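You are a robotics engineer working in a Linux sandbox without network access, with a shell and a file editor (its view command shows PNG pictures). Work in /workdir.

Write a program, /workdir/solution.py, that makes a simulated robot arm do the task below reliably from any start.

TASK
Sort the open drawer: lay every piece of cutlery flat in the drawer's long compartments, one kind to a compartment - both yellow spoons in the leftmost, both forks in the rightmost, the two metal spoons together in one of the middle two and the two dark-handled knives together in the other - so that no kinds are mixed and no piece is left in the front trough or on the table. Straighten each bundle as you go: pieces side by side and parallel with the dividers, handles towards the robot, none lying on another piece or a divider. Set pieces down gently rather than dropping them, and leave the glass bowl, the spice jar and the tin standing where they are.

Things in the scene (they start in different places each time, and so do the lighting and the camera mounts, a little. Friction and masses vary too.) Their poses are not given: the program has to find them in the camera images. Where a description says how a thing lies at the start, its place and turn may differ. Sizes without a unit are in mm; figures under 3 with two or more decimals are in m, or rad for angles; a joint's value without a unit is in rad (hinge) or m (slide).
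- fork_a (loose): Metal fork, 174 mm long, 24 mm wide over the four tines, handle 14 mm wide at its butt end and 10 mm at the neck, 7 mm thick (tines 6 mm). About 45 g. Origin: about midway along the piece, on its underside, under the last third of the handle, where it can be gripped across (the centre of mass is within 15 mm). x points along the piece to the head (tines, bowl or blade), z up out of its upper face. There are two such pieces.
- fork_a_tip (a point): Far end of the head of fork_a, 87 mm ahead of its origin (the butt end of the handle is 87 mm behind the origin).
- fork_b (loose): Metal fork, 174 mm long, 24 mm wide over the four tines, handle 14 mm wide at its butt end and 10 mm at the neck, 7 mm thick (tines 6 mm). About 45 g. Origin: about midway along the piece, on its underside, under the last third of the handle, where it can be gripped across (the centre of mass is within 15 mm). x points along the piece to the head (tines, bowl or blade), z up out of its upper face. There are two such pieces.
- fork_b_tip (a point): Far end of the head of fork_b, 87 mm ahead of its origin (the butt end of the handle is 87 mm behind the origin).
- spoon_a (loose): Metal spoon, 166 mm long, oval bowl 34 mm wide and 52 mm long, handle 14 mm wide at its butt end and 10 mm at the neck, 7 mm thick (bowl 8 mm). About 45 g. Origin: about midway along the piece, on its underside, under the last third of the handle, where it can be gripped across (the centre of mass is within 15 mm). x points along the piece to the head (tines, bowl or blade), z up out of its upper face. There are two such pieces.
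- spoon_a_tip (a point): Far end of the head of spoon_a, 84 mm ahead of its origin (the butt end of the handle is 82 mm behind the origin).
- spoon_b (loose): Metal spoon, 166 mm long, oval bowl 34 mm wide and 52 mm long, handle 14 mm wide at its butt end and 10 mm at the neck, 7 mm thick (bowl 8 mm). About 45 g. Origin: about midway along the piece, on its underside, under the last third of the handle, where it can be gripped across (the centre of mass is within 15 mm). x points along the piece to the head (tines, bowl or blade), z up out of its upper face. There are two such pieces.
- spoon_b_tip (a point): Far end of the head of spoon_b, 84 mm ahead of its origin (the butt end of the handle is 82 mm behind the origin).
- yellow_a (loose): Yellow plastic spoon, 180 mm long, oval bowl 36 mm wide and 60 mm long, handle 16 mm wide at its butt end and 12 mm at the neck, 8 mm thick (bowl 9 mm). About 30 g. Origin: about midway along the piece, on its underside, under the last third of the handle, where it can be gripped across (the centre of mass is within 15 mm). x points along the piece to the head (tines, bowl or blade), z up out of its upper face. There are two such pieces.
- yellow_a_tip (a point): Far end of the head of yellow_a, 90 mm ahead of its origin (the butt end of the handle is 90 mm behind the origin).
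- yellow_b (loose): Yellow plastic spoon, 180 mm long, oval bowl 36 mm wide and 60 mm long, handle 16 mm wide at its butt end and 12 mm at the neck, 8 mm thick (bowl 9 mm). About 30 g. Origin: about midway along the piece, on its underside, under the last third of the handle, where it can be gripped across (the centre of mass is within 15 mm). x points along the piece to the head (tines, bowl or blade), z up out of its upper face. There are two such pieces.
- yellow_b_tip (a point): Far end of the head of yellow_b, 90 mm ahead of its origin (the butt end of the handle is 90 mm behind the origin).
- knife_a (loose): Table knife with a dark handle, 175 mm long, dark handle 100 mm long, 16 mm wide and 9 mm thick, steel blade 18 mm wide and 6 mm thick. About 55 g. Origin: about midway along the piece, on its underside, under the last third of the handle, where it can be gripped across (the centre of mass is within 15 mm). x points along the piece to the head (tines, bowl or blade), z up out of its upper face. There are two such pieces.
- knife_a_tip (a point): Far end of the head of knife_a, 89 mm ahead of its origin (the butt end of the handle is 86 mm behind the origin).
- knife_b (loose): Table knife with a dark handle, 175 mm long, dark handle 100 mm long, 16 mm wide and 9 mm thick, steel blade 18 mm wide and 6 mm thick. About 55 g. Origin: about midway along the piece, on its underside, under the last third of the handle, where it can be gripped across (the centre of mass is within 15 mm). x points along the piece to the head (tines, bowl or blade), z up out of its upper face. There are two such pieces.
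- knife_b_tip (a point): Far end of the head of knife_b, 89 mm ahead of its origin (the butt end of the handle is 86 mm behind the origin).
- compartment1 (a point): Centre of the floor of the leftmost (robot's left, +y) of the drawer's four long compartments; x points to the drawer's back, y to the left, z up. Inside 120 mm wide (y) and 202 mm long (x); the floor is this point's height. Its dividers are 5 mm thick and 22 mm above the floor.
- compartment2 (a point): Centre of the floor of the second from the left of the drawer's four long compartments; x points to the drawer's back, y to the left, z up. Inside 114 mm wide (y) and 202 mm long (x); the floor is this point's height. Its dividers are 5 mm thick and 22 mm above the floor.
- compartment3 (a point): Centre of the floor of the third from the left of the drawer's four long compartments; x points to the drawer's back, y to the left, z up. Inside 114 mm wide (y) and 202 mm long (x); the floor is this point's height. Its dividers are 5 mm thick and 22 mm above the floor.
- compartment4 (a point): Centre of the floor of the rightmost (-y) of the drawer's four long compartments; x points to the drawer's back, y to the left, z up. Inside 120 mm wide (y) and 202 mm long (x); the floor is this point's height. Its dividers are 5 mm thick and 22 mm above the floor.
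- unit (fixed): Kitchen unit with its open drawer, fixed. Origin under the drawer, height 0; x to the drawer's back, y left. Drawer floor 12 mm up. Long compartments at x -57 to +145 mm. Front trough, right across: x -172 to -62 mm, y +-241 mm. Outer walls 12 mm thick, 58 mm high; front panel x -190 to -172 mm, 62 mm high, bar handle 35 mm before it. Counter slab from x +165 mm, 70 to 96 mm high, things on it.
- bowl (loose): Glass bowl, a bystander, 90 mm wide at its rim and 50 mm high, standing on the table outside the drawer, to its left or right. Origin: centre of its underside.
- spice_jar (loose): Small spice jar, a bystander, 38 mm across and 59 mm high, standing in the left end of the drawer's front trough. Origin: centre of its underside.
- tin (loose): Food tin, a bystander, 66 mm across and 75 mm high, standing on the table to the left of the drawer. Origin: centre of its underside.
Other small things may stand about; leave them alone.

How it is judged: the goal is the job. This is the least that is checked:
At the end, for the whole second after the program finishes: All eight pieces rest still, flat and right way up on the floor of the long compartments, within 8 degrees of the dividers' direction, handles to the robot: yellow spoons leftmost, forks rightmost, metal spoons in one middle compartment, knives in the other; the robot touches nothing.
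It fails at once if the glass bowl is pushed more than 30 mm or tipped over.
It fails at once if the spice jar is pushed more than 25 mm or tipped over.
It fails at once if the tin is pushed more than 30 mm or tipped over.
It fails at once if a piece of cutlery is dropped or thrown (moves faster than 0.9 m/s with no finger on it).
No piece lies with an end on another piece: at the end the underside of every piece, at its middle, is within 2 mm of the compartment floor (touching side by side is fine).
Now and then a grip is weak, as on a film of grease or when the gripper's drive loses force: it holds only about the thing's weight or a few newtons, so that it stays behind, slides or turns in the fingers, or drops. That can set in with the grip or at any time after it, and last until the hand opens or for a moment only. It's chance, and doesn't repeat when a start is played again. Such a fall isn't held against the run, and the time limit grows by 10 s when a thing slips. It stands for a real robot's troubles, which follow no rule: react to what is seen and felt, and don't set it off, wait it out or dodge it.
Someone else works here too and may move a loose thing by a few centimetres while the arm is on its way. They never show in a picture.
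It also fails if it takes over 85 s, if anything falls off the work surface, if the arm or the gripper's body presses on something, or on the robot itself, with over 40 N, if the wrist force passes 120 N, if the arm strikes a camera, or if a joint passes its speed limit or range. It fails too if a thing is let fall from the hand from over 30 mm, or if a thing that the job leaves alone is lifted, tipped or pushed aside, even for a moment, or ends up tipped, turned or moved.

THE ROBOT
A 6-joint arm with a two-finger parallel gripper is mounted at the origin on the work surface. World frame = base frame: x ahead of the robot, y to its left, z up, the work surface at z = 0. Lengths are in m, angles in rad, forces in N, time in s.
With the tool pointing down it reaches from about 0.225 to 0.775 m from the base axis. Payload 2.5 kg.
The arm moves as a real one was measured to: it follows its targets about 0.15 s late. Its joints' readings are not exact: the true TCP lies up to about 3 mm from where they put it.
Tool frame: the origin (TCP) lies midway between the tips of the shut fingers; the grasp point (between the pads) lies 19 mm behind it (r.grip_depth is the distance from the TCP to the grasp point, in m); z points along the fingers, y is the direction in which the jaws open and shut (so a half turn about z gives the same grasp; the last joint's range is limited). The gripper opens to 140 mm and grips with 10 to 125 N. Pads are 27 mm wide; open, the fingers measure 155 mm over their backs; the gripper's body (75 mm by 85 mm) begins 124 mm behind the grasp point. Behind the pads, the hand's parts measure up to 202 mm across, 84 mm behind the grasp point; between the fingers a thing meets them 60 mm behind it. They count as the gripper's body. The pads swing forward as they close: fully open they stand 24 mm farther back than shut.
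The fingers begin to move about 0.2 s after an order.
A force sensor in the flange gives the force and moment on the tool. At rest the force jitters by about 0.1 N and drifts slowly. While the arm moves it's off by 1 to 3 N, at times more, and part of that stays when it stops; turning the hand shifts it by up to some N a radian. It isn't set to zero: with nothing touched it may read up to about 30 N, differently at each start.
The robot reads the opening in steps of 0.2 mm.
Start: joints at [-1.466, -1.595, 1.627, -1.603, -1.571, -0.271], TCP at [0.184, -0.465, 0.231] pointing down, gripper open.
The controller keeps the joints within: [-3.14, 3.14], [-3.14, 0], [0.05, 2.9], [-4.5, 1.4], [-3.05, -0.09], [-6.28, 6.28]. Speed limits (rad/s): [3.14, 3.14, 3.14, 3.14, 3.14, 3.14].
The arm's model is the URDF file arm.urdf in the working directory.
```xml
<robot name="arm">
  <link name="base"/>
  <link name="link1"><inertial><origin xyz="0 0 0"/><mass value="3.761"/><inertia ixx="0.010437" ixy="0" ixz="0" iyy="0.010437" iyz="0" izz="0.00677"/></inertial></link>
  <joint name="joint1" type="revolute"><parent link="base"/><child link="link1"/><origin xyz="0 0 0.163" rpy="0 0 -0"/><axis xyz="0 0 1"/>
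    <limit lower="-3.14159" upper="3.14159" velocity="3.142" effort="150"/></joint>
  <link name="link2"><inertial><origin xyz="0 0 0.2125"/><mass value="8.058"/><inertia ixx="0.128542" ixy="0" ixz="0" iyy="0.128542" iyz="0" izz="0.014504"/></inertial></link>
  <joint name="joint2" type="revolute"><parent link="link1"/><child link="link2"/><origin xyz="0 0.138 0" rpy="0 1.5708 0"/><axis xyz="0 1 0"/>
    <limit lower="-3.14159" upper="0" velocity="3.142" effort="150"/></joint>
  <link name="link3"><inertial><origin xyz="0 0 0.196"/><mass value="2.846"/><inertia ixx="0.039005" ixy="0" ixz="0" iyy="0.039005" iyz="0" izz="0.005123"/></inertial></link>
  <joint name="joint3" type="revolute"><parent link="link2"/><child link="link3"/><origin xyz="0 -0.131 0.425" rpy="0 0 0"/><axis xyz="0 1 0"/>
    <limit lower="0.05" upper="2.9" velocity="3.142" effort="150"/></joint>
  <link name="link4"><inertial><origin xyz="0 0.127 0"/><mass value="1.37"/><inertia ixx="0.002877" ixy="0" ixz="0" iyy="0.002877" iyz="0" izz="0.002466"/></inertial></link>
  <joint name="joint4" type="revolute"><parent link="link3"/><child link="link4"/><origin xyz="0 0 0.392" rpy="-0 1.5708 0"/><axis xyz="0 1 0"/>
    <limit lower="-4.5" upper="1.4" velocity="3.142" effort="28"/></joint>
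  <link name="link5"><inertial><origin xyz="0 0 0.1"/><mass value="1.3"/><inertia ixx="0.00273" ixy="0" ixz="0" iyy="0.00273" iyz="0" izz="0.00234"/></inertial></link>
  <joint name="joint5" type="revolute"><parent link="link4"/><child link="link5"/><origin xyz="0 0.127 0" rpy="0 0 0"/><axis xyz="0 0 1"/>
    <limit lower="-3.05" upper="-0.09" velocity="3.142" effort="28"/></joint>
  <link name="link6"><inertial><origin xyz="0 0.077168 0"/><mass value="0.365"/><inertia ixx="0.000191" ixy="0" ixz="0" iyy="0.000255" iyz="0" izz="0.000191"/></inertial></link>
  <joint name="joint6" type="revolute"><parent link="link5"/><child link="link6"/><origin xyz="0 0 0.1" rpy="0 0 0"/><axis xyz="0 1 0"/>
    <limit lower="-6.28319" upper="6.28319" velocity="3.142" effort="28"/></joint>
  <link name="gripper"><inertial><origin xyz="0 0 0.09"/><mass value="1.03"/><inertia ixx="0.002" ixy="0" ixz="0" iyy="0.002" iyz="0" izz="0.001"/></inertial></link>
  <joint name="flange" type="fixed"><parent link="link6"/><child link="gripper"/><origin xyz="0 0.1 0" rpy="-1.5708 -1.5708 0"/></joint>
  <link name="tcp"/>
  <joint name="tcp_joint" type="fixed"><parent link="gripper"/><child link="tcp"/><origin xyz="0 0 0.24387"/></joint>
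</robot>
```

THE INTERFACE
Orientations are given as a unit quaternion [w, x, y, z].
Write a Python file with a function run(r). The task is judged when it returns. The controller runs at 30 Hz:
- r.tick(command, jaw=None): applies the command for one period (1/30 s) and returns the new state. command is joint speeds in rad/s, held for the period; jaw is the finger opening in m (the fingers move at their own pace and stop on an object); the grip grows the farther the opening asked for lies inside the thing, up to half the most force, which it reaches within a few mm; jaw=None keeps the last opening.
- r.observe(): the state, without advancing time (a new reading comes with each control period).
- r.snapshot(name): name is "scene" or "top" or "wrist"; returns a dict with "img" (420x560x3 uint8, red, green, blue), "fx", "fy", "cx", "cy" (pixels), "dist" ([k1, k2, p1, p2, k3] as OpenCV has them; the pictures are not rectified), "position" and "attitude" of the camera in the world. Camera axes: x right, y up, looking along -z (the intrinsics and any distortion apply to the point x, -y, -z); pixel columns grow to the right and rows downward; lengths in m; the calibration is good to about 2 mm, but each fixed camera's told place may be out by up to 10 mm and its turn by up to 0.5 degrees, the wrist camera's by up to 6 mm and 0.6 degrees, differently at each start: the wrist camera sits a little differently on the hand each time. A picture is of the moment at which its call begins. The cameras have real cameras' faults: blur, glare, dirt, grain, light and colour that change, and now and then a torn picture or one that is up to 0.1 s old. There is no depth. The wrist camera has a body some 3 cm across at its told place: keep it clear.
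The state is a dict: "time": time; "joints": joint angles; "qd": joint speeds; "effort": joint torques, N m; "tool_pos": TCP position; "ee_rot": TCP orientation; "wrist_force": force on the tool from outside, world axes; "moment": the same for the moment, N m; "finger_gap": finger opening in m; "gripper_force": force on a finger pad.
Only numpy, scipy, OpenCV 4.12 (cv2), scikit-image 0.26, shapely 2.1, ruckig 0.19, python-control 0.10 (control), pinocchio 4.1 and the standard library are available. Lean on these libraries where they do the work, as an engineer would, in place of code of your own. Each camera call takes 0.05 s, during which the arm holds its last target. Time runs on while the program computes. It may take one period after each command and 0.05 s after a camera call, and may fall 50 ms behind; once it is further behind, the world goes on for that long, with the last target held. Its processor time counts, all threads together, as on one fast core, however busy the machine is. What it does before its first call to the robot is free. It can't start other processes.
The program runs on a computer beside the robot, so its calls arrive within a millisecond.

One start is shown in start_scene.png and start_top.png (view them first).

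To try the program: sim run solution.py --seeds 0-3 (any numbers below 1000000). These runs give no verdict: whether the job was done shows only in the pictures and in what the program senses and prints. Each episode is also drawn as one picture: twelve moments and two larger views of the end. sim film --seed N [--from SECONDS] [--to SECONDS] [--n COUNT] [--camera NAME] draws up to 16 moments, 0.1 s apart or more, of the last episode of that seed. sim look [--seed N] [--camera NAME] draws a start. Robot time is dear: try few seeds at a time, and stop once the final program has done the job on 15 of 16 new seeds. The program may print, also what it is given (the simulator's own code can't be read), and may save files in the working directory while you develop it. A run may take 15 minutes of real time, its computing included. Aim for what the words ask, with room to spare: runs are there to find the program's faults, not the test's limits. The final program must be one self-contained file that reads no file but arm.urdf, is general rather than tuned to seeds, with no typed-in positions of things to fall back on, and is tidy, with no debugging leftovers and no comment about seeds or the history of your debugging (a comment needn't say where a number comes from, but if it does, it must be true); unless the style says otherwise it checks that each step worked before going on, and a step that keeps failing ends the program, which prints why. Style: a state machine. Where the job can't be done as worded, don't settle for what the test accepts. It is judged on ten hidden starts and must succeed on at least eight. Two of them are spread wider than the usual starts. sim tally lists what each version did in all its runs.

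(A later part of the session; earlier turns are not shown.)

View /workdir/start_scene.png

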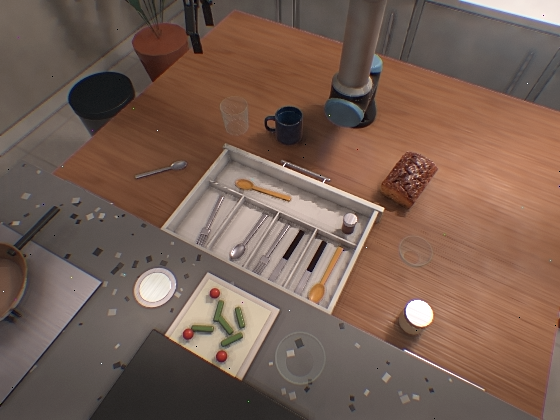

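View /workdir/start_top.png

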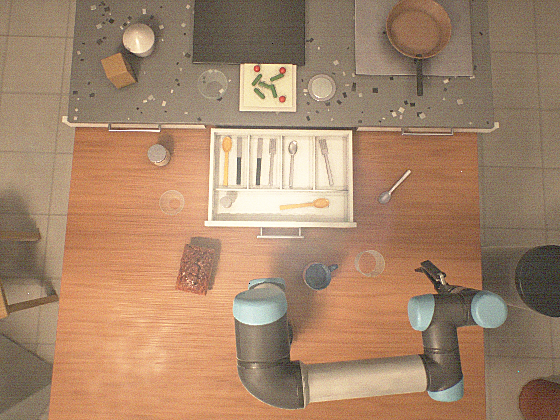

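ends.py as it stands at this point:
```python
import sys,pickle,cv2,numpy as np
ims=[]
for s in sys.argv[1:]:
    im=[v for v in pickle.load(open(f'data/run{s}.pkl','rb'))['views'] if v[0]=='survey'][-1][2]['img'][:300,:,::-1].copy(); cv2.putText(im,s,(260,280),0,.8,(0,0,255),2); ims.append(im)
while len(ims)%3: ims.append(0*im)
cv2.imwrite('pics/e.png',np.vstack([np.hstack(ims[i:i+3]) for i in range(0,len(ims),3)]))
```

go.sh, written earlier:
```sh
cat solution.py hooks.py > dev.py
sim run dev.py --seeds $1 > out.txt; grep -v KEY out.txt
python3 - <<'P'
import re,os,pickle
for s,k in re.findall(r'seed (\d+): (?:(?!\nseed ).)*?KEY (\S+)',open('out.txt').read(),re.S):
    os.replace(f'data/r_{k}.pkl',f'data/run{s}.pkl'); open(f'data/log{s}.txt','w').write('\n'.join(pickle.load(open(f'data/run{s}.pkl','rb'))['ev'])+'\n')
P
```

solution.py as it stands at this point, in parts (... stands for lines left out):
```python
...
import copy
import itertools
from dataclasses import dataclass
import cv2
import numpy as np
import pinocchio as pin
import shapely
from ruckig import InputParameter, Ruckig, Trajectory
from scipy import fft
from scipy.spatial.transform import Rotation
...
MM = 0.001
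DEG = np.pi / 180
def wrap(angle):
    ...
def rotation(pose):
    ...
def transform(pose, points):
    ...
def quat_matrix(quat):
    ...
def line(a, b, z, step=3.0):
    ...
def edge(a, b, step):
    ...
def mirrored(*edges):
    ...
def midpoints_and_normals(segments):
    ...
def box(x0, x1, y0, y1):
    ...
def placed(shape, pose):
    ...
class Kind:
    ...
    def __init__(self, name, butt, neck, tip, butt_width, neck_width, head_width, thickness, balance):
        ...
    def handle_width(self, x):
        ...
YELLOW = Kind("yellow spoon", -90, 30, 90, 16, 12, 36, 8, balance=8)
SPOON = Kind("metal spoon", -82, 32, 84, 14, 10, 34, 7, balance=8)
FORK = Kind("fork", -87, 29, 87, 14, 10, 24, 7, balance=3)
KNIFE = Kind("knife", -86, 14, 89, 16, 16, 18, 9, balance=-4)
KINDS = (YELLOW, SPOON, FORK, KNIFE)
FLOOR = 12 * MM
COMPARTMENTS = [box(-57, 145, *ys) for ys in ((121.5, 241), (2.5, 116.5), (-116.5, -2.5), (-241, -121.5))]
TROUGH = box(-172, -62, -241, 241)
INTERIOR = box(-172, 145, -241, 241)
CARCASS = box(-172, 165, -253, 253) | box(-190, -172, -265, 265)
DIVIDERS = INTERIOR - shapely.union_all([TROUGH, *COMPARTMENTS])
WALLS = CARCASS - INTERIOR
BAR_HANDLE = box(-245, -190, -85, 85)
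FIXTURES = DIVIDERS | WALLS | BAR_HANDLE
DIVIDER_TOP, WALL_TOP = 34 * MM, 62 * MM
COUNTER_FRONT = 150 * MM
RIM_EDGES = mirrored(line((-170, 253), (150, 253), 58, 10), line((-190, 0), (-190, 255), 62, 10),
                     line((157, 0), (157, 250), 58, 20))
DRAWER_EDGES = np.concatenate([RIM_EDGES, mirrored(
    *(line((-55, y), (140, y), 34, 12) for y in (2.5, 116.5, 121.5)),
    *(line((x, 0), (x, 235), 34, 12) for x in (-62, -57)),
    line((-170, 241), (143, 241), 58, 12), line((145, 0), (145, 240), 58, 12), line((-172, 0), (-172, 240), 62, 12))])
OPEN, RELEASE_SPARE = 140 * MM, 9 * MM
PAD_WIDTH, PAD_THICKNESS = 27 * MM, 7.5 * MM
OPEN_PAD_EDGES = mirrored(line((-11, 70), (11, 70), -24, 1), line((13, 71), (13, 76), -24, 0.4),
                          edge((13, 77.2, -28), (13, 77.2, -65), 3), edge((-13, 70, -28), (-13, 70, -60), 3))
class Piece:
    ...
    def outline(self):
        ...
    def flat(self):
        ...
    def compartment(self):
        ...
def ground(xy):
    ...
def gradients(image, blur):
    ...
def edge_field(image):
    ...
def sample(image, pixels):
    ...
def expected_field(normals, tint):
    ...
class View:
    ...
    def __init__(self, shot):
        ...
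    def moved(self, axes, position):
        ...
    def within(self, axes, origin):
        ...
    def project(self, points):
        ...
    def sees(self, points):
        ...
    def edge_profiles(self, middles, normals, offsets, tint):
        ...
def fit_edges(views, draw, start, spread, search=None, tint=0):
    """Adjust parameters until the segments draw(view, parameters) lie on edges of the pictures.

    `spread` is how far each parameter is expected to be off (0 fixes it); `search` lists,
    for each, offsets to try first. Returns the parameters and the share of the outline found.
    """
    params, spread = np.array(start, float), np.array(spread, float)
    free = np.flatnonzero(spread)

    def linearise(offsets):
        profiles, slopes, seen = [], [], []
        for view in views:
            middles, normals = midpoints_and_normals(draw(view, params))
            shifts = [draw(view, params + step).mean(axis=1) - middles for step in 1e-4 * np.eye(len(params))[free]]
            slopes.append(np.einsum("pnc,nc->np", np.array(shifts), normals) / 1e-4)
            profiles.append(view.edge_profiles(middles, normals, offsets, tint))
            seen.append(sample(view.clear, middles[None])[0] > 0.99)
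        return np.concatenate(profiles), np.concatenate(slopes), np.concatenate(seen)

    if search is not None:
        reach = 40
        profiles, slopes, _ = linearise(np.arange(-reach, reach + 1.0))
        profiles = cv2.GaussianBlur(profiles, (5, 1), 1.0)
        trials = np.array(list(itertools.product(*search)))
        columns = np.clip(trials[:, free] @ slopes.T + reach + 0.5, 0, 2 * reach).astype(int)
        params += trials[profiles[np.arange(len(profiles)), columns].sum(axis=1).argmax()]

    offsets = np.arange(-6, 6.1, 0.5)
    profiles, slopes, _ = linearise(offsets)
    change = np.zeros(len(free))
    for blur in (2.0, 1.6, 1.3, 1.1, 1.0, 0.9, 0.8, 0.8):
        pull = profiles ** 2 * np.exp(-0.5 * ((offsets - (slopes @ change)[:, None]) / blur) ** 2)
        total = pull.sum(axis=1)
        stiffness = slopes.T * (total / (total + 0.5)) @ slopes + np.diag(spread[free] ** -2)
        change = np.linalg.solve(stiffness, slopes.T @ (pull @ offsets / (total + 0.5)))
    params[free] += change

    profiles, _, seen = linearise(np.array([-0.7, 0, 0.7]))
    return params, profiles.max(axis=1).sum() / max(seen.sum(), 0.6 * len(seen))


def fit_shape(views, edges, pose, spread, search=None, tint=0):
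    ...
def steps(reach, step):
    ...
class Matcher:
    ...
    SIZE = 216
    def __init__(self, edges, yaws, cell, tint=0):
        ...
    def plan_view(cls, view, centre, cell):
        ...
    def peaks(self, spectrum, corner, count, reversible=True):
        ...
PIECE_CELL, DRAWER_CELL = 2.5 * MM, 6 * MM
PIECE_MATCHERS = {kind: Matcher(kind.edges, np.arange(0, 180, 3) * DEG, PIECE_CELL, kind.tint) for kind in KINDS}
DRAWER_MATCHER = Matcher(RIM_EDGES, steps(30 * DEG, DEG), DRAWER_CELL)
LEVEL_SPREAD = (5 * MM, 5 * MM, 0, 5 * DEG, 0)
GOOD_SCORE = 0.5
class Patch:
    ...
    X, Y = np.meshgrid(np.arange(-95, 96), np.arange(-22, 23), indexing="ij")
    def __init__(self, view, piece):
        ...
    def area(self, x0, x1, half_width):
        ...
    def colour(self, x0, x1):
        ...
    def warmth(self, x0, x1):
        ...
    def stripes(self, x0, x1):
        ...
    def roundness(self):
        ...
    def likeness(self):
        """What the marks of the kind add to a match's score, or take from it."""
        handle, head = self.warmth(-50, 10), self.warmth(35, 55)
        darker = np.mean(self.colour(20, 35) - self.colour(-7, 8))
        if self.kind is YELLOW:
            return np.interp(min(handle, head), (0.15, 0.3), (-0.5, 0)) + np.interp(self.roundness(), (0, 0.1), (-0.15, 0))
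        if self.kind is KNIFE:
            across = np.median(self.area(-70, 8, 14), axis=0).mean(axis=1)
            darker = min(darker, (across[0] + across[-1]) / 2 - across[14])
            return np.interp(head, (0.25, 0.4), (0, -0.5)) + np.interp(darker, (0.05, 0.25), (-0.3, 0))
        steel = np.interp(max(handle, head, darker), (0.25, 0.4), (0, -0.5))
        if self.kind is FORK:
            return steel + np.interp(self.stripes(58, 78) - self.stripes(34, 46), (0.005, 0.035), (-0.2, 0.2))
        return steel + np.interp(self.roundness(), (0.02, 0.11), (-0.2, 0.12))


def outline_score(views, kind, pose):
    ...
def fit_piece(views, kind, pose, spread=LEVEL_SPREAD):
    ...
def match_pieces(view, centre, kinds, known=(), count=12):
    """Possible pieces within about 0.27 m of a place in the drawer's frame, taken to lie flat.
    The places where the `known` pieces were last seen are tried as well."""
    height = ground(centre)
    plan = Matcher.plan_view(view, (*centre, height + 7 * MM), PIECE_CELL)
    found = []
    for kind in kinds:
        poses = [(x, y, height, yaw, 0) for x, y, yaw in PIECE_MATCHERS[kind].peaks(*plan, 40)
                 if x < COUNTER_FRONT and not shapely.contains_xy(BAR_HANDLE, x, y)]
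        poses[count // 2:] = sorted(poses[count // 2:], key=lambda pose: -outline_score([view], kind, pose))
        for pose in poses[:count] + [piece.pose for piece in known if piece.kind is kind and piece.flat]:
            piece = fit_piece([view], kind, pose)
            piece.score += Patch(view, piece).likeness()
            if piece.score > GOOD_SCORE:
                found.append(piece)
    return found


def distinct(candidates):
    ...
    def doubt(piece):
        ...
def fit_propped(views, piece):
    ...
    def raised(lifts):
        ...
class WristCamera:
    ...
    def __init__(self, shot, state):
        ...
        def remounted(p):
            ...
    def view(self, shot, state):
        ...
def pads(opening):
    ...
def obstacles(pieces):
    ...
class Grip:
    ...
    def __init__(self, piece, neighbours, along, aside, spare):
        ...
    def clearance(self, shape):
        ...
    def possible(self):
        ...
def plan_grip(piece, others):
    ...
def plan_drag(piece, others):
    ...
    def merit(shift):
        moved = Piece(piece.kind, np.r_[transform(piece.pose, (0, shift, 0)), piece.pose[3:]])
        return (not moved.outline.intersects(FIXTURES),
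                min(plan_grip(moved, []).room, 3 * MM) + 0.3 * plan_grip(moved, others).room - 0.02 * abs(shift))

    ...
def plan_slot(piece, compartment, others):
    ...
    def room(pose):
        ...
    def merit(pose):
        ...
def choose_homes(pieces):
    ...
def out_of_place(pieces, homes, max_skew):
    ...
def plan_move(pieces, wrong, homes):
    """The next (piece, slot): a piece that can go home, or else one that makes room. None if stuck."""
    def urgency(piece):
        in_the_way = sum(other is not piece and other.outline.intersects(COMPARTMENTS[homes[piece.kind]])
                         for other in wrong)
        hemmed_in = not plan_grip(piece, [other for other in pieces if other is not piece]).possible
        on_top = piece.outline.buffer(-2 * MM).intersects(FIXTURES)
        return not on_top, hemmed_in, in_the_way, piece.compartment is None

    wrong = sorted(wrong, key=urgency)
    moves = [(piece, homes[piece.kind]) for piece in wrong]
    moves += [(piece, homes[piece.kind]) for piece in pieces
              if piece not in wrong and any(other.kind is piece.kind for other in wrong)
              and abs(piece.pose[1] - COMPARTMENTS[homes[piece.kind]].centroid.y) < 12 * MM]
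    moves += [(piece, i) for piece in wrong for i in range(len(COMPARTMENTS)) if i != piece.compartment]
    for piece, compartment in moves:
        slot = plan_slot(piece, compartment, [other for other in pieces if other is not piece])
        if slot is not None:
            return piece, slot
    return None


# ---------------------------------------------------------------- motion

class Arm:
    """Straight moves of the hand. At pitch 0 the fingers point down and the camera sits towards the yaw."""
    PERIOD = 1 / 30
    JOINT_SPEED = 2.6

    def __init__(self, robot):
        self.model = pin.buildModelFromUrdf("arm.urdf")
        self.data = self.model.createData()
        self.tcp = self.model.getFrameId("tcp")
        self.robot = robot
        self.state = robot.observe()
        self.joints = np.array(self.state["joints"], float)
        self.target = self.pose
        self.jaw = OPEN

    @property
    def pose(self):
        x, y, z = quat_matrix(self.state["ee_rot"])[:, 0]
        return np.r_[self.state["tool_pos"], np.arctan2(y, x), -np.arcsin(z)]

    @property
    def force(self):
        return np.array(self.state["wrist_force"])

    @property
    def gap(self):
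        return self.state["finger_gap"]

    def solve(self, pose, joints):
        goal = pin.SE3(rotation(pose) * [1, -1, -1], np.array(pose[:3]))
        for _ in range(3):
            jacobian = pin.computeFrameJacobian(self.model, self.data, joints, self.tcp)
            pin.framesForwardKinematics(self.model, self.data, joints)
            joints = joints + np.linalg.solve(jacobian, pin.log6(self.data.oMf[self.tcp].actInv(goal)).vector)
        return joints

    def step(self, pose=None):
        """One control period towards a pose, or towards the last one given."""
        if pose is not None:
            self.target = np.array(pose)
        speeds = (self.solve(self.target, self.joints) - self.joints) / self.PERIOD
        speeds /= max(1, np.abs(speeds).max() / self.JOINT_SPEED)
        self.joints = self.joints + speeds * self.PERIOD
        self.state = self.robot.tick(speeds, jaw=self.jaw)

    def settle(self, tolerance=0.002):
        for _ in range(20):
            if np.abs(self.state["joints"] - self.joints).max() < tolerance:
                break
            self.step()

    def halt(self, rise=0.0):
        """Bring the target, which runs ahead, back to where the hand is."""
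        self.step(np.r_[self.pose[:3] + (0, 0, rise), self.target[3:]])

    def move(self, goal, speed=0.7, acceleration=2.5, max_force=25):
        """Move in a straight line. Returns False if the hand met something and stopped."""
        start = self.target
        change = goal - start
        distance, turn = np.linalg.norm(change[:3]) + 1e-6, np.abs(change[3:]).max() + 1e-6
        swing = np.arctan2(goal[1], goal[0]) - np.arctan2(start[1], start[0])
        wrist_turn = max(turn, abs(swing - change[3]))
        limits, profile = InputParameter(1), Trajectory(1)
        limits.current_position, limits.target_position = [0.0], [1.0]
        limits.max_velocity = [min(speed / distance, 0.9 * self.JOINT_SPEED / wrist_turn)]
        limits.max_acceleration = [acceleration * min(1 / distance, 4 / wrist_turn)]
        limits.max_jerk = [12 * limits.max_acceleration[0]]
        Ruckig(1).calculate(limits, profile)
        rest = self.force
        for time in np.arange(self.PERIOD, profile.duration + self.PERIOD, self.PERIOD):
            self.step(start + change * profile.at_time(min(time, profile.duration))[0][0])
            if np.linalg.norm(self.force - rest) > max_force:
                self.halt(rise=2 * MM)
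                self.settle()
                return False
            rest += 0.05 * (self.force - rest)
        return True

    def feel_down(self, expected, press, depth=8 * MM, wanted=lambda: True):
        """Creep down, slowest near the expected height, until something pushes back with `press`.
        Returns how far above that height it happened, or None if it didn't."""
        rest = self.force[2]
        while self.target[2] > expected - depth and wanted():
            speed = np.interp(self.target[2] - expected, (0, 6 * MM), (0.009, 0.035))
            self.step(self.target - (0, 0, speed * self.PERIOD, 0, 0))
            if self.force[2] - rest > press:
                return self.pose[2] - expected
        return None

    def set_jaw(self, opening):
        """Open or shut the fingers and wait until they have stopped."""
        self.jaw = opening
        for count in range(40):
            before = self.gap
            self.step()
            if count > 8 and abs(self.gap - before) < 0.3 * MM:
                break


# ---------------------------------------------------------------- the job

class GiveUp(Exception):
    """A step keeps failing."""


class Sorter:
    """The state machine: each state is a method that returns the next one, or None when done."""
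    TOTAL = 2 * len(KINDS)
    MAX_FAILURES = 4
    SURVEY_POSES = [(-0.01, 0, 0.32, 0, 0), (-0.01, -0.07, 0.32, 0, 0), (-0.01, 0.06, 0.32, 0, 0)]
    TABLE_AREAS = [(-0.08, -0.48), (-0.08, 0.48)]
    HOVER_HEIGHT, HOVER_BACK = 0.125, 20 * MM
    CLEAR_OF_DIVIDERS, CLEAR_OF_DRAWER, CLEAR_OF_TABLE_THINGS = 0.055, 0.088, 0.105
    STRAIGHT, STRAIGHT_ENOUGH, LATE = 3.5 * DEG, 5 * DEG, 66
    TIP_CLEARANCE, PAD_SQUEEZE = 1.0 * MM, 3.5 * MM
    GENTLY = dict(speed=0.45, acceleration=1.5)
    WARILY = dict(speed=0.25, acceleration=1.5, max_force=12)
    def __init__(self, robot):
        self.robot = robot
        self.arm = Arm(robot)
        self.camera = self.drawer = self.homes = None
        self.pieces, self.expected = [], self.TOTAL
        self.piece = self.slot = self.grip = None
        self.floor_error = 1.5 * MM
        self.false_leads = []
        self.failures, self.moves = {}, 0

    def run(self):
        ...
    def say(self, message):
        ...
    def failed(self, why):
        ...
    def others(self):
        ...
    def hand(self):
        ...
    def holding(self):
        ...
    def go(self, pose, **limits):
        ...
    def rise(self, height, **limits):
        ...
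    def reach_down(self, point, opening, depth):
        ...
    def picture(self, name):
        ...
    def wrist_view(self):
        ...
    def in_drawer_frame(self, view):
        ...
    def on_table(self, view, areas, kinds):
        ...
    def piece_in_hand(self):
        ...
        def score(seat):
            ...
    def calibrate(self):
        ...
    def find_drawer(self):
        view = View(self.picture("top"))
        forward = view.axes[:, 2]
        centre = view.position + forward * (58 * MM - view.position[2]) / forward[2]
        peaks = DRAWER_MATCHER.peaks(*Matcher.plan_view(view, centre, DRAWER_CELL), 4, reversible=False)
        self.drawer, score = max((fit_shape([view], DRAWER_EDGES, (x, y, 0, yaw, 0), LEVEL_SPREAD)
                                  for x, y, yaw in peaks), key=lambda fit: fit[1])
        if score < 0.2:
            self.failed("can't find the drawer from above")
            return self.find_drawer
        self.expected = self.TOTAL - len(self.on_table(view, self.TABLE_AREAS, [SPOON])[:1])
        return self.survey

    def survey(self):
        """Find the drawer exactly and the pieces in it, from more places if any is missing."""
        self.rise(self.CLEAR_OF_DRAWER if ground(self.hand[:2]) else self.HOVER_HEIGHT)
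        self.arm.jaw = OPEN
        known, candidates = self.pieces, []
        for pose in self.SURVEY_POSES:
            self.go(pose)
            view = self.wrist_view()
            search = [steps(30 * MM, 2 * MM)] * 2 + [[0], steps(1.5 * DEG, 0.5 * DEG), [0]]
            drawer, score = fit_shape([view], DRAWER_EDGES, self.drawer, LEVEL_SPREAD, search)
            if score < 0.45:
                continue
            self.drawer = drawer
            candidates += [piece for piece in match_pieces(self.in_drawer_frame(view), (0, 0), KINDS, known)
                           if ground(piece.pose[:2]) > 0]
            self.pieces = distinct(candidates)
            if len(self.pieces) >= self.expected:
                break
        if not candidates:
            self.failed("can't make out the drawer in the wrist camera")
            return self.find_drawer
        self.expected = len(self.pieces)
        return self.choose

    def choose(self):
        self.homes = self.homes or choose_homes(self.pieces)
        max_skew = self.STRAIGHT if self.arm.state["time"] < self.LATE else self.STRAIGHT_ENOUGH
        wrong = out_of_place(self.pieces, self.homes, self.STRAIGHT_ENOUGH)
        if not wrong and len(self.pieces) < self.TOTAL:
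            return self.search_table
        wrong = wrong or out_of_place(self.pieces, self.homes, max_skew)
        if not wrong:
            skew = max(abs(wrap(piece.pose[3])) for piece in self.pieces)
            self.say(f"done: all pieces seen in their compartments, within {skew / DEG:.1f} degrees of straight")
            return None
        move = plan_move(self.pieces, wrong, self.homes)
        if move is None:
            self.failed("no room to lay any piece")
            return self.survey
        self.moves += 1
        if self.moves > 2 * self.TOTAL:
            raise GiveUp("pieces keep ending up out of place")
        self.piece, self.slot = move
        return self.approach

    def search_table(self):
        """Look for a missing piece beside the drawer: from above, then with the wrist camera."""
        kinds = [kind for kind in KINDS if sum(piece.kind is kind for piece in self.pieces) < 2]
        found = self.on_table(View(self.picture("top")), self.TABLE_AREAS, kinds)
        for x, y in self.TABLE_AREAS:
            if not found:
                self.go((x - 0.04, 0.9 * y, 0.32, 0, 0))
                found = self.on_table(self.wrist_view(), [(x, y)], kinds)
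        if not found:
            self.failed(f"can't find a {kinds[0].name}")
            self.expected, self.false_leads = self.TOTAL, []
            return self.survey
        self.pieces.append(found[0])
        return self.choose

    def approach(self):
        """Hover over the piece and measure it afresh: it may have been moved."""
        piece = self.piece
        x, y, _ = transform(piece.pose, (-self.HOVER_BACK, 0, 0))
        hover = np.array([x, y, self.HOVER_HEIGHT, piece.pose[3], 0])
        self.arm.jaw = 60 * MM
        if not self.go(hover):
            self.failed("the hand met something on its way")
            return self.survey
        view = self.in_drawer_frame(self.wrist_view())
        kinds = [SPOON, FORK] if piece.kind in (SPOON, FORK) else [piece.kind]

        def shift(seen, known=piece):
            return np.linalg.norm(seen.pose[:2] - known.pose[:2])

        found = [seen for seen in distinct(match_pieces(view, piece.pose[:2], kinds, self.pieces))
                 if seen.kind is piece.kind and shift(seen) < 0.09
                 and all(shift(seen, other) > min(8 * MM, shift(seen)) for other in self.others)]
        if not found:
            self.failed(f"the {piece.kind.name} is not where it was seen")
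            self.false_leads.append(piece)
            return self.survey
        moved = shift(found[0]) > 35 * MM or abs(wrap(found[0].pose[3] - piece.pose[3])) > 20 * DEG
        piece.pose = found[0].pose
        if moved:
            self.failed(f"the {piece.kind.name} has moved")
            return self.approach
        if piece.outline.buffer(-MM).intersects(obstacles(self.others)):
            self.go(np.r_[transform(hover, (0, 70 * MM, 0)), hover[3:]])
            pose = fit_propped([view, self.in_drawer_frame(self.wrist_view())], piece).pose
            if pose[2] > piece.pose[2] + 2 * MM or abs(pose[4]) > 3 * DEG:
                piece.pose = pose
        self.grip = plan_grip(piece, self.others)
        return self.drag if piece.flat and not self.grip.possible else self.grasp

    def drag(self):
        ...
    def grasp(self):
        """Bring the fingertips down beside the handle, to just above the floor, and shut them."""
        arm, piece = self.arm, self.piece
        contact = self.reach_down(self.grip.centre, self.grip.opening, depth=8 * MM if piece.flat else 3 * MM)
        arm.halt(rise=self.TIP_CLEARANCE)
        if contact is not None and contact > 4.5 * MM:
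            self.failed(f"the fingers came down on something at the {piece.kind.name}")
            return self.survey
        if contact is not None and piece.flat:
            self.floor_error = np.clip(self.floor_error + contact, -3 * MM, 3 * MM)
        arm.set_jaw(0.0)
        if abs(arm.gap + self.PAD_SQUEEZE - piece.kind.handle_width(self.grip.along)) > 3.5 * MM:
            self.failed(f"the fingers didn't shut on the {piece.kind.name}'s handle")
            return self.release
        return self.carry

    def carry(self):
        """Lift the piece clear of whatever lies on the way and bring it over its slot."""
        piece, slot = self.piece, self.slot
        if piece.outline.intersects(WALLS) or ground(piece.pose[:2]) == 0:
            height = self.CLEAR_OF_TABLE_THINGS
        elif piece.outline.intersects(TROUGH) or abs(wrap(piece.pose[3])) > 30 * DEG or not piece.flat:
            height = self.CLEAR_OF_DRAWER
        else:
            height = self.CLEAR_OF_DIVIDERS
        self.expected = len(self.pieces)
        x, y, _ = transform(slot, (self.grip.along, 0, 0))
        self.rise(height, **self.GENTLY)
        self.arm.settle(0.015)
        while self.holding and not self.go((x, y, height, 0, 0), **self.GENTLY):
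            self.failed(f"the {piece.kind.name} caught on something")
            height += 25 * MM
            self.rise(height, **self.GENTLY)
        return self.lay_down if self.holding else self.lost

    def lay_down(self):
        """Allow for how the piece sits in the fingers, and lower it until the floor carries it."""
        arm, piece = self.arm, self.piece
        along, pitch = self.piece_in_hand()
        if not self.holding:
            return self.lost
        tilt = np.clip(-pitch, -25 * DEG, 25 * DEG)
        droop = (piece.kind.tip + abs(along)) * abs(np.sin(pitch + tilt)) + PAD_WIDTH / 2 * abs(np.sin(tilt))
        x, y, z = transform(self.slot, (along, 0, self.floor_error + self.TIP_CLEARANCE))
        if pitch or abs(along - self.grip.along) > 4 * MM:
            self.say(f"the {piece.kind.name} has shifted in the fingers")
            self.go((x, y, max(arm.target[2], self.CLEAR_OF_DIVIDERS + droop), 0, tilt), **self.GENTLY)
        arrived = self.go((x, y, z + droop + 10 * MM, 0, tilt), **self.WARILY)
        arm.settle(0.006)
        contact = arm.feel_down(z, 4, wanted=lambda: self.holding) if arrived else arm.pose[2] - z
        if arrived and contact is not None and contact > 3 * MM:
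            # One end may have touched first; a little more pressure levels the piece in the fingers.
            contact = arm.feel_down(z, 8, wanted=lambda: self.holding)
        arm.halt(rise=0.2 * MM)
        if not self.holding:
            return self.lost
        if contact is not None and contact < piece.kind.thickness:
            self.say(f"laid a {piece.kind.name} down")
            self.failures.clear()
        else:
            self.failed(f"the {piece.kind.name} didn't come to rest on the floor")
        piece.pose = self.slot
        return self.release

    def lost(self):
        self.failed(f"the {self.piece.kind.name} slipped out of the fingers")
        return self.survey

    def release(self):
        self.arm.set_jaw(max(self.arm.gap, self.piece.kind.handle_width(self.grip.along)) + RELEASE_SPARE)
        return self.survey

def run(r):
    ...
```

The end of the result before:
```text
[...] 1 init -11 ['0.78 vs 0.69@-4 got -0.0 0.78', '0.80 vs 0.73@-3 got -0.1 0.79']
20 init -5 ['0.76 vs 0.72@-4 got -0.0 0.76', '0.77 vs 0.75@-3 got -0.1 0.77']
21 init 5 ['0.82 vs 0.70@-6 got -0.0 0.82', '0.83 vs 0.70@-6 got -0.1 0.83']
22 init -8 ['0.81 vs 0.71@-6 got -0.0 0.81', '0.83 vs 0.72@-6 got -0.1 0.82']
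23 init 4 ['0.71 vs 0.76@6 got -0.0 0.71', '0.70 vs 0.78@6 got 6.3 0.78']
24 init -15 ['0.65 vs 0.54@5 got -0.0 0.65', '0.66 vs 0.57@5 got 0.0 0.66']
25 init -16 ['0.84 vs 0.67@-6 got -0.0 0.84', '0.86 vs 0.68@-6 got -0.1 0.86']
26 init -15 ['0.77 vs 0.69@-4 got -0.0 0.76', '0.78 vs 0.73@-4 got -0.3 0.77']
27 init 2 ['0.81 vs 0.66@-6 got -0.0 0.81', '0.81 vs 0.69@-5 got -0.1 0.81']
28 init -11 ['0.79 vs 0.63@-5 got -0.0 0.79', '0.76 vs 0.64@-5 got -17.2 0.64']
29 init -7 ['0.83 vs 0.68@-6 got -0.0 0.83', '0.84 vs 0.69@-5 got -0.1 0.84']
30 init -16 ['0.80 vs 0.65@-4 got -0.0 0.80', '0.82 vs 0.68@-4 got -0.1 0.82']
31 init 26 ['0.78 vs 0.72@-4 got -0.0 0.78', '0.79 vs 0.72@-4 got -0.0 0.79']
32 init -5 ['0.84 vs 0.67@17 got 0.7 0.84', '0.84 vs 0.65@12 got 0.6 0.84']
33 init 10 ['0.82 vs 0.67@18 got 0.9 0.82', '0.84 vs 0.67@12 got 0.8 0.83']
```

```bash
cd /workdir; python3 - <<'E'
s=open('solution.py').read()
def rep(a,b):
    global s
    assert a in s,a
    s=s.replace(a,b)
rep("reach = 40","reach = 50")
a=s.index("        return self.survey\n\n    def survey(self)"); b=s.index("        self.expected = len(self.pieces)\n        return self.choose")
s=s[:a]+'''        return self.measure_drawer

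    def measure_drawer(self):
        """Refine the drawer's pose from close by. Its many parallel edges call for several starts."""
        self.go(self.SURVEY_POSES[0])
        views = [self.wrist_view()]
        search = [steps(36 * MM, 2 * MM)] * 2 + [[0], steps(1.5 * DEG, 0.5 * DEG), [0]]
        drawer, score = fit_shape(views, DRAWER_EDGES, self.drawer, LEVEL_SPREAD, search)
        for axis in np.eye(5)[[0, 1, 0]]:
            drawer, score = max((fit_shape(views, DRAWER_EDGES, drawer + shift * axis, LEVEL_SPREAD)
                                 for shift in steps(21 * MM, 3 * MM)), key=lambda fit: fit[1])
        if score < 0.45:
            self.failed("can't make out the drawer in the wrist camera")
            self.go((*self.TABLE_AREAS[0], self.SEARCH_HEIGHT, 0, 0))
            return self.find_drawer
        self.drawer = drawer
        return self.survey

    def survey(self):
        """Find the pieces in the drawer, looking from more places if any is missing."""
        self.rise(self.CLEAR_OF_DRAWER if ground(self.hand[:2]) else self.HOVER_HEIGHT)
        self.arm.jaw = OPEN
        known, candidates = self.pieces, []
        for pose in self.SURVEY_POSES:
            self.go(pose)
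            view = self.in_drawer_frame(self.wrist_view())
            candidates += [piece for piece in match_pieces(view, (0, 0), KINDS, known) if ground(piece.pose[:2]) > 0]
            self.pieces = distinct(candidates)
            if len(self.pieces) >= self.expected:
                break
'''+s[b:]
rep("0.9 * y, 0.32, 0, 0)","0.9 * y, self.SEARCH_HEIGHT, 0, 0)")
rep("HOVER_HEIGHT, HOVER_BACK = 0.125, 20 * MM","SEARCH_HEIGHT, HOVER_HEIGHT, HOVER_BACK = 0.32, 0.125, 20 * MM")
rep('''        for pose in poses[:count] + [piece.pose for piece in known if piece.kind is kind and piece.flat]:
            piece = fit_piece([view], kind, pose)
            piece.score += Patch(view, piece).likeness()
''','''        starts = [(pose, 0.0) for pose in poses[:count]]
        starts += [(piece.pose, 0.06) for piece in known if piece.kind is kind and piece.flat]
        for pose, leniency in starts:
            piece = fit_piece([view], kind, pose)
            piece.score += Patch(view, piece).likeness()
''')
rep("if piece.score > GOOD_SCORE:","if piece.score > GOOD_SCORE - leniency:")
rep('''        return (not moved.outline.intersects(FIXTURES),
''','''        shoves = any(moved.outline.buffer(-4 * MM).intersects(other.outline) for other in others)
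        return (not moved.outline.intersects(FIXTURES), not shoves,
''')
rep("        if piece.outline.buffer(-MM).intersects(obstacles(self.others)):","        if piece.kind in self.fallen or piece.outline.buffer(-MM).intersects(obstacles(self.others)):")
rep("        self.false_leads = []\n","        self.false_leads = []\n        self.fallen = set()\n")
rep('''        self.arm.settle(0.015)
        while''','''        self.arm.settle(0.015)
        if not self.holding:
            self.failed(f"the {piece.kind.name} stayed behind")
            return self.survey
        while''')
rep("    def lost(self):\n","    def lost(self):\n        self.fallen.add(self.piece.kind)\n")
rep('''degrees of straight")
''','''degrees of straight")
            for kind in self.fallen:
                self.say(f"a {kind.name} fell on the way: whether it lies face up has not been checked")
''')
rep('''        if contact is not None and contact > 4.5 * MM:
''','''        if contact is not None and contact > 12 * MM:
''')
rep("if contact is not None and piece.flat:","if contact is not None and contact < 4 * MM and piece.flat:")
rep('''        along, pitch = self.piece_in_hand()
        if not self.holding:
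            return self.lost
''','''        along, pitch = self.piece_in_hand()
        arm.step()
        if not self.holding:
            return self.lost
''')
rep("        self.homes = self.homes or choose_homes(self.pieces)\n","        self.homes = self.homes if self.moves else choose_homes(self.pieces)\n")
rep('''            return np.interp(min(handle, head), (0.15, 0.3), (-0.5, 0)) + np.interp(self.roundness(), (0, 0.1), (-0.15, 0))''','''            yellow = np.interp(min(handle, head), (0.15, 0.3), (-0.5, 0))
            return yellow + np.interp(self.roundness(), (0, 0.1), (-0.1, 0))''')
open('solution.py','w').write(s)
E
bash go.sh 28,33; python3 ends.py 28 33;  sed -n '/^# -* the job/,$p' solution.py
```

View /workdir/pics/e.png

```text
seed 28: ran (78.59 s, 7.94 s of it while the program computed)
  peaks (forces smoothed over 0.04 s; joint_speed as a share of its limit): {'wrist_N': 16.51, 'joint_speed': 0.77}
  printed:
      [forced drop 7.4]
      8.3 s  the knife slipped out of the fingers
     18.4 s  laid a fork down
      [forced drop 25.0]
     25.9 s  the fork slipped out of the fingers
     35.0 s  laid a yellow spoon down
     46.5 s  laid a metal spoon down
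     52.6 s  can't find a knife
     60.9 s  can't find a knife
     69.1 s  can't find a knife
     77.3 s  can't find a knife
     77.3 s  giving up: can't find a knife, 4 times
seed 33: ran (55.07 s, 3.85 s of it while the program computed)
  peaks (forces smoothed over 0.04 s; joint_speed as a share of its limit): {'wrist_N': 15.87, 'joint_speed': 0.77}; upsets: ['spoon_b was moved 18 mm at 44.5 s']
  printed:
      [forced drop 7.5]
      8.2 s  the fork slipped out of the fingers
     12.3 s  no room for the fingers beside the fork
     23.3 s  laid a fork down
     31.5 s  laid a knife down
     40.9 s  laid a yellow spoon down
     51.5 s  laid a metal spoon down
     53.8 s  done: all pieces seen in their compartments, within 2.2 degrees of straight
     53.8 s  a fork fell on the way: whether it lies face up has not been checked
seed 28 drawn, picture: /workdir/pics/film_39_28.png
seed 33 drawn, picture: /workdir/pics/film_39_33.png
2 run
# ---------------------------------------------------------------- the job

class GiveUp(Exception):
    """A step keeps failing."""


class Sorter:
    """The state machine: each state is a method that returns the next one, or None when done."""
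    TOTAL = 2 * len(KINDS)
    MAX_FAILURES = 4
    SURVEY_POSES = [(-0.01, 0, 0.32, 0, 0), (-0.01, -0.07, 0.32, 0, 0), (-0.01, 0.06, 0.32, 0, 0)]
    TABLE_AREAS = [(-0.08, -0.48), (-0.08, 0.48)]
    SEARCH_HEIGHT, HOVER_HEIGHT, HOVER_BACK = 0.32, 0.125, 20 * MM
    CLEAR_OF_DIVIDERS, CLEAR_OF_DRAWER, CLEAR_OF_TABLE_THINGS = 0.055, 0.088, 0.105
    STRAIGHT, STRAIGHT_ENOUGH, LATE = 3.5 * DEG, 5 * DEG, 66
    TIP_CLEARANCE, PAD_SQUEEZE = 1.0 * MM, 3.5 * MM
    GENTLY = dict(speed=0.45, acceleration=1.5)
    WARILY = dict(speed=0.25, acceleration=1.5, max_force=12)

    def __init__(self, robot):
        self.robot = robot
        self.arm = Arm(robot)
        self.camera = self.drawer = self.homes = None
        self.pieces, self.expected = [], self.TOTAL
        self.piece = self.slot = self.grip = None
        self.floor_error = 1.5 * MM
        self.false_leads = []
        self.fallen = set()
        self.failures, self.moves = {}, 0

    def run(self):
        state = self.calibrate
        while state:
            state = state()

    # Helpers

    def say(self, message):
        print(f"{self.robot.observe()['time']:5.1f} s  {message}")

    def failed(self, why):
        self.say(why)
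        self.failures[why] = self.failures.get(why, 0) + 1
        if self.failures[why] >= self.MAX_FAILURES:
            raise GiveUp(f"{why}, {self.MAX_FAILURES} times")

    @property
    def others(self):
        return [piece for piece in self.pieces if piece is not self.piece]

    @property
    def hand(self):
        """The hand's pose in the drawer's frame."""
        pose = self.arm.pose
        return np.r_[(pose[:3] - self.drawer[:3]) @ rotation(self.drawer), pose[3] - self.drawer[3], pose[4]]

    @property
    def holding(self):
        return self.arm.gap > 4 * MM

    def go(self, pose, **limits):
        """Move the hand to a pose in the drawer's frame."""
        yaw = wrap(pose[3] + self.drawer[3])
        nearest = self.arm.target[3] + wrap(yaw - self.arm.target[3])
        yaw = nearest if abs(nearest) < 1.2 * np.pi else yaw
        return self.arm.move(np.r_[transform(self.drawer, pose[:3]), yaw, pose[4]], **limits)

    def rise(self, height, **limits):
        x, y, z, yaw, pitch = self.arm.target
        if z < height and not self.arm.move(np.array([x, y, height, yaw, pitch]), max_force=70, **limits):
            self.failed("the hand caught on something as it rose")
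            self.rise(height, **self.GENTLY)

    def reach_down(self, point, opening, depth):
        """Lower the fingertips to a point on the piece, and at most `depth` beyond it, creeping past
        whatever is close. Returns how far above the point they met something, or None."""
        arm, (x, y, z), turn = self.arm, point, self.piece.pose[3:]
        footprint = placed(pads(opening), np.array([x, y, 0, turn[0], 0]))
        tops = [top for shape, top in ((DIVIDERS, DIVIDER_TOP), (WALLS | BAR_HANDLE, WALL_TOP))
                if footprint.distance(shape) < 6 * MM]
        creep_from = max([z + 5 * MM, *tops]) + 6 * MM + self.floor_error
        z += self.floor_error
        arm.jaw = opening
        self.go((x, y, max(self.CLEAR_OF_DRAWER, z + 30 * MM), *turn))
        for _ in range(30):
            if abs(arm.gap - opening) > 15 * MM:
                arm.step()
        if not self.go((x, y, creep_from, *turn), **self.WARILY):
            return arm.pose[2] - z
        arm.settle(0.006)
        return arm.feel_down(z, 4, depth)

    def picture(self, name):
        """The median of three pictures, which removes grain and a torn or stale one."""
        shots = [self.robot.snapshot(name) for _ in range(3)]
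        a, b, c = (shot["img"] for shot in shots)
        return {**shots[1], "img": np.maximum(np.minimum(a, b), np.minimum(np.maximum(a, b), c))}

    def wrist_view(self):
        self.arm.settle()
        shot = self.picture("wrist")
        self.arm.step()
        return self.camera.view(shot, self.arm.state)

    def in_drawer_frame(self, view):
        return view.within(rotation(self.drawer), self.drawer[:3])

    def on_table(self, view, areas, kinds):
        found = [piece for area in areas for piece in match_pieces(self.in_drawer_frame(view), area, kinds)]
        return distinct([piece for piece in found if ground(piece.pose[:2]) == 0
                         and all(piece.outline.disjoint(lead.outline) for lead in self.false_leads)])

    def piece_in_hand(self):
        """How the held piece sits: where along it the fingers are, and its pitch."""
        view = self.in_drawer_frame(self.wrist_view())
        kind, hand = self.piece.kind, self.hand

        def score(seat):
            along, pitch = seat
            pivot = np.r_[hand[:4], pitch]
            return outline_score([view], kind, np.r_[transform(pivot, (-along, 0, -MM)), pivot[3:]])

        planned = (self.grip.along, 0)
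        best = max(((self.grip.along + slide, 0) for slide in steps(6 * MM, MM)), key=score)
        if score(best) < 0.4:
            seats = itertools.product(self.grip.along + steps(42 * MM, 3 * MM), steps(77 * DEG, 7 * DEG))
            best = max(best, *seats, key=score)
        return best if score(best) > score(planned) + 0.1 else planned

    # States

    def calibrate(self):
        self.camera = WristCamera(self.picture("wrist"), self.arm.state)
        if self.camera.score < 0.5:
            self.failed("can't make out the fingers in the wrist camera")
            self.arm.move(self.arm.target + (0, 0, 0.02, 0.4, 0))
            self.arm.settle(0.0005)
            return self.calibrate
        return self.find_drawer

    def find_drawer(self):
        view = View(self.picture("top"))
        forward = view.axes[:, 2]
        centre = view.position + forward * (58 * MM - view.position[2]) / forward[2]
        peaks = DRAWER_MATCHER.peaks(*Matcher.plan_view(view, centre, DRAWER_CELL), 4, reversible=False)
        self.drawer, score = max((fit_shape([view], DRAWER_EDGES, (x, y, 0, yaw, 0), LEVEL_SPREAD)
                                  for x, y, yaw in peaks), key=lambda fit: fit[1])
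        if score < 0.2:
            self.failed("can't find the drawer from above")
            return self.find_drawer
        self.expected = self.TOTAL - len(self.on_table(view, self.TABLE_AREAS, [SPOON])[:1])
        return self.measure_drawer

    def measure_drawer(self):
        """Refine the drawer's pose from close by. Its many parallel edges call for several starts."""
        self.go(self.SURVEY_POSES[0])
        views = [self.wrist_view()]
        search = [steps(36 * MM, 2 * MM)] * 2 + [[0], steps(1.5 * DEG, 0.5 * DEG), [0]]
        drawer, score = fit_shape(views, DRAWER_EDGES, self.drawer, LEVEL_SPREAD, search)
        for axis in np.eye(5)[[0, 1, 0]]:
            drawer, score = max((fit_shape(views, DRAWER_EDGES, drawer + shift * axis, LEVEL_SPREAD)
                                 for shift in steps(21 * MM, 3 * MM)), key=lambda fit: fit[1])
        if score < 0.45:
            self.failed("can't make out the drawer in the wrist camera")
            self.go((*self.TABLE_AREAS[0], self.SEARCH_HEIGHT, 0, 0))
            return self.find_drawer
        self.drawer = drawer
        return self.survey

    def survey(self):
        """Find the pieces in the drawer, looking from more places if any is missing."""
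        self.rise(self.CLEAR_OF_DRAWER if ground(self.hand[:2]) else self.HOVER_HEIGHT)
        self.arm.jaw = OPEN
        known, candidates = self.pieces, []
        for pose in self.SURVEY_POSES:
            self.go(pose)
            view = self.in_drawer_frame(self.wrist_view())
            candidates += [piece for piece in match_pieces(view, (0, 0), KINDS, known) if ground(piece.pose[:2]) > 0]
            self.pieces = distinct(candidates)
            if len(self.pieces) >= self.expected:
                break
        self.expected = len(self.pieces)
        return self.choose

    def choose(self):
        self.homes = self.homes if self.moves else choose_homes(self.pieces)
        max_skew = self.STRAIGHT if self.arm.state["time"] < self.LATE else self.STRAIGHT_ENOUGH
        wrong = out_of_place(self.pieces, self.homes, self.STRAIGHT_ENOUGH)
        if not wrong and len(self.pieces) < self.TOTAL:
            return self.search_table
        wrong = wrong or out_of_place(self.pieces, self.homes, max_skew)
        if not wrong:
            skew = max(abs(wrap(piece.pose[3])) for piece in self.pieces)
            self.say(f"done: all pieces seen in their compartments, within {skew / DEG:.1f} degrees of straight")
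            for kind in self.fallen:
                self.say(f"a {kind.name} fell on the way: whether it lies face up has not been checked")
            return None
        move = plan_move(self.pieces, wrong, self.homes)
        if move is None:
            self.failed("no room to lay any piece")
            return self.survey
        self.moves += 1
        if self.moves > 2 * self.TOTAL:
            raise GiveUp("pieces keep ending up out of place")
        self.piece, self.slot = move
        return self.approach

    def search_table(self):
        """Look for a missing piece beside the drawer: from above, then with the wrist camera."""
        kinds = [kind for kind in KINDS if sum(piece.kind is kind for piece in self.pieces) < 2]
        found = self.on_table(View(self.picture("top")), self.TABLE_AREAS, kinds)
        for x, y in self.TABLE_AREAS:
            if not found:
                self.go((x - 0.04, 0.9 * y, self.SEARCH_HEIGHT, 0, 0))
                found = self.on_table(self.wrist_view(), [(x, y)], kinds)
        if not found:
            self.failed(f"can't find a {kinds[0].name}")
            self.expected, self.false_leads = self.TOTAL, []
            return self.survey
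        self.pieces.append(found[0])
        return self.choose

    def approach(self):
        """Hover over the piece and measure it afresh: it may have been moved."""
        piece = self.piece
        x, y, _ = transform(piece.pose, (-self.HOVER_BACK, 0, 0))
        hover = np.array([x, y, self.HOVER_HEIGHT, piece.pose[3], 0])
        self.arm.jaw = 60 * MM
        if not self.go(hover):
            self.failed("the hand met something on its way")
            return self.survey
        view = self.in_drawer_frame(self.wrist_view())
        kinds = [SPOON, FORK] if piece.kind in (SPOON, FORK) else [piece.kind]

        def shift(seen, known=piece):
            return np.linalg.norm(seen.pose[:2] - known.pose[:2])

        found = [seen for seen in distinct(match_pieces(view, piece.pose[:2], kinds, self.pieces))
                 if seen.kind is piece.kind and shift(seen) < 0.09
                 and all(shift(seen, other) > min(8 * MM, shift(seen)) for other in self.others)]
        if not found:
            self.failed(f"the {piece.kind.name} is not where it was seen")
            self.false_leads.append(piece)
            return self.survey
        moved = shift(found[0]) > 35 * MM or abs(wrap(found[0].pose[3] - piece.pose[3])) > 20 * DEG
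        piece.pose = found[0].pose
        if moved:
            self.failed(f"the {piece.kind.name} has moved")
            return self.approach
        if piece.kind in self.fallen or piece.outline.buffer(-MM).intersects(obstacles(self.others)):
            self.go(np.r_[transform(hover, (0, 70 * MM, 0)), hover[3:]])
            pose = fit_propped([view, self.in_drawer_frame(self.wrist_view())], piece).pose
            if pose[2] > piece.pose[2] + 2 * MM or abs(pose[4]) > 3 * DEG:
                piece.pose = pose
        self.grip = plan_grip(piece, self.others)
        return self.drag if piece.flat and not self.grip.possible else self.grasp

    def drag(self):
        """Press the shut fingertips on a hemmed-in piece and slide it out to where it can be gripped."""
        piece = self.piece
        self.failed(f"no room for the fingers beside the {piece.kind.name}")
        shift = plan_drag(piece, self.others)
        start, end = (transform(piece.pose, (piece.kind.balance, np.sign(shift) * 4 * MM + y, piece.kind.thickness))
                      for y in (0, shift))
        contact = self.reach_down(start, 0.0, depth=5 * MM)
        self.arm.halt(rise=-0.2 * MM)
        if contact is not None and contact < 4.5 * MM:
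            self.go((*end[:2], self.arm.target[2], *piece.pose[3:]), speed=0.04, max_force=40)
            self.arm.settle()
        return self.survey

    def grasp(self):
        """Bring the fingertips down beside the handle, to just above the floor, and shut them."""
        arm, piece = self.arm, self.piece
        contact = self.reach_down(self.grip.centre, self.grip.opening, depth=8 * MM if piece.flat else 3 * MM)
        arm.halt(rise=self.TIP_CLEARANCE)
        if contact is not None and contact > 12 * MM:
            self.failed(f"the fingers came down on something at the {piece.kind.name}")
            return self.survey
        if contact is not None and contact < 4 * MM and piece.flat:
            self.floor_error = np.clip(self.floor_error + contact, -3 * MM, 3 * MM)
        arm.set_jaw(0.0)
        if abs(arm.gap + self.PAD_SQUEEZE - piece.kind.handle_width(self.grip.along)) > 3.5 * MM:
            self.failed(f"the fingers didn't shut on the {piece.kind.name}'s handle")
            return self.release
        return self.carry

    def carry(self):
        """Lift the piece clear of whatever lies on the way and bring it over its slot."""
        piece, slot = self.piece, self.slot
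        if piece.outline.intersects(WALLS) or ground(piece.pose[:2]) == 0:
            height = self.CLEAR_OF_TABLE_THINGS
        elif piece.outline.intersects(TROUGH) or abs(wrap(piece.pose[3])) > 30 * DEG or not piece.flat:
            height = self.CLEAR_OF_DRAWER
        else:
            height = self.CLEAR_OF_DIVIDERS
        self.expected = len(self.pieces)
        x, y, _ = transform(slot, (self.grip.along, 0, 0))
        self.rise(height, **self.GENTLY)
        self.arm.settle(0.015)
        if not self.holding:
            self.failed(f"the {piece.kind.name} stayed behind")
            return self.survey
        while self.holding and not self.go((x, y, height, 0, 0), **self.GENTLY):
            self.failed(f"the {piece.kind.name} caught on something")
            height += 25 * MM
            self.rise(height, **self.GENTLY)
        return self.lay_down if self.holding else self.lost

    def lay_down(self):
        """Allow for how the piece sits in the fingers, and lower it until the floor carries it."""
        arm, piece = self.arm, self.piece
        along, pitch = self.piece_in_hand()
        arm.step()
        if not self.holding:
            return self.lost
        tilt = np.clip(-pitch, -25 * DEG, 25 * DEG)
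        droop = (piece.kind.tip + abs(along)) * abs(np.sin(pitch + tilt)) + PAD_WIDTH / 2 * abs(np.sin(tilt))
        x, y, z = transform(self.slot, (along, 0, self.floor_error + self.TIP_CLEARANCE))
        if pitch or abs(along - self.grip.along) > 4 * MM:
            self.say(f"the {piece.kind.name} has shifted in the fingers")
            self.go((x, y, max(arm.target[2], self.CLEAR_OF_DIVIDERS + droop), 0, tilt), **self.GENTLY)
        arrived = self.go((x, y, z + droop + 10 * MM, 0, tilt), **self.WARILY)
        arm.settle(0.006)
        contact = arm.feel_down(z, 4, wanted=lambda: self.holding) if arrived else arm.pose[2] - z
        if arrived and contact is not None and contact > 3 * MM:
            # One end may have touched first; a little more pressure levels the piece in the fingers.
            contact = arm.feel_down(z, 8, wanted=lambda: self.holding)
        arm.halt(rise=0.2 * MM)
        if not self.holding:
            return self.lost
        if contact is not None and contact < piece.kind.thickness:
            self.say(f"laid a {piece.kind.name} down")
            self.failures.clear()
        else:
            self.failed(f"the {piece.kind.name} didn't come to rest on the floor")
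        piece.pose = self.slot
        return self.release

    def lost(self):
        self.fallen.add(self.piece.kind)
        self.failed(f"the {self.piece.kind.name} slipped out of the fingers")
        return self.survey

    def release(self):
        self.arm.set_jaw(max(self.arm.gap, self.piece.kind.handle_width(self.grip.along)) + RELEASE_SPARE)
        return self.survey


def run(r):
    sorter = Sorter(r)
    try:
        sorter.run()
    except GiveUp as reason:
        sorter.say(f"giving up: {reason}")
```

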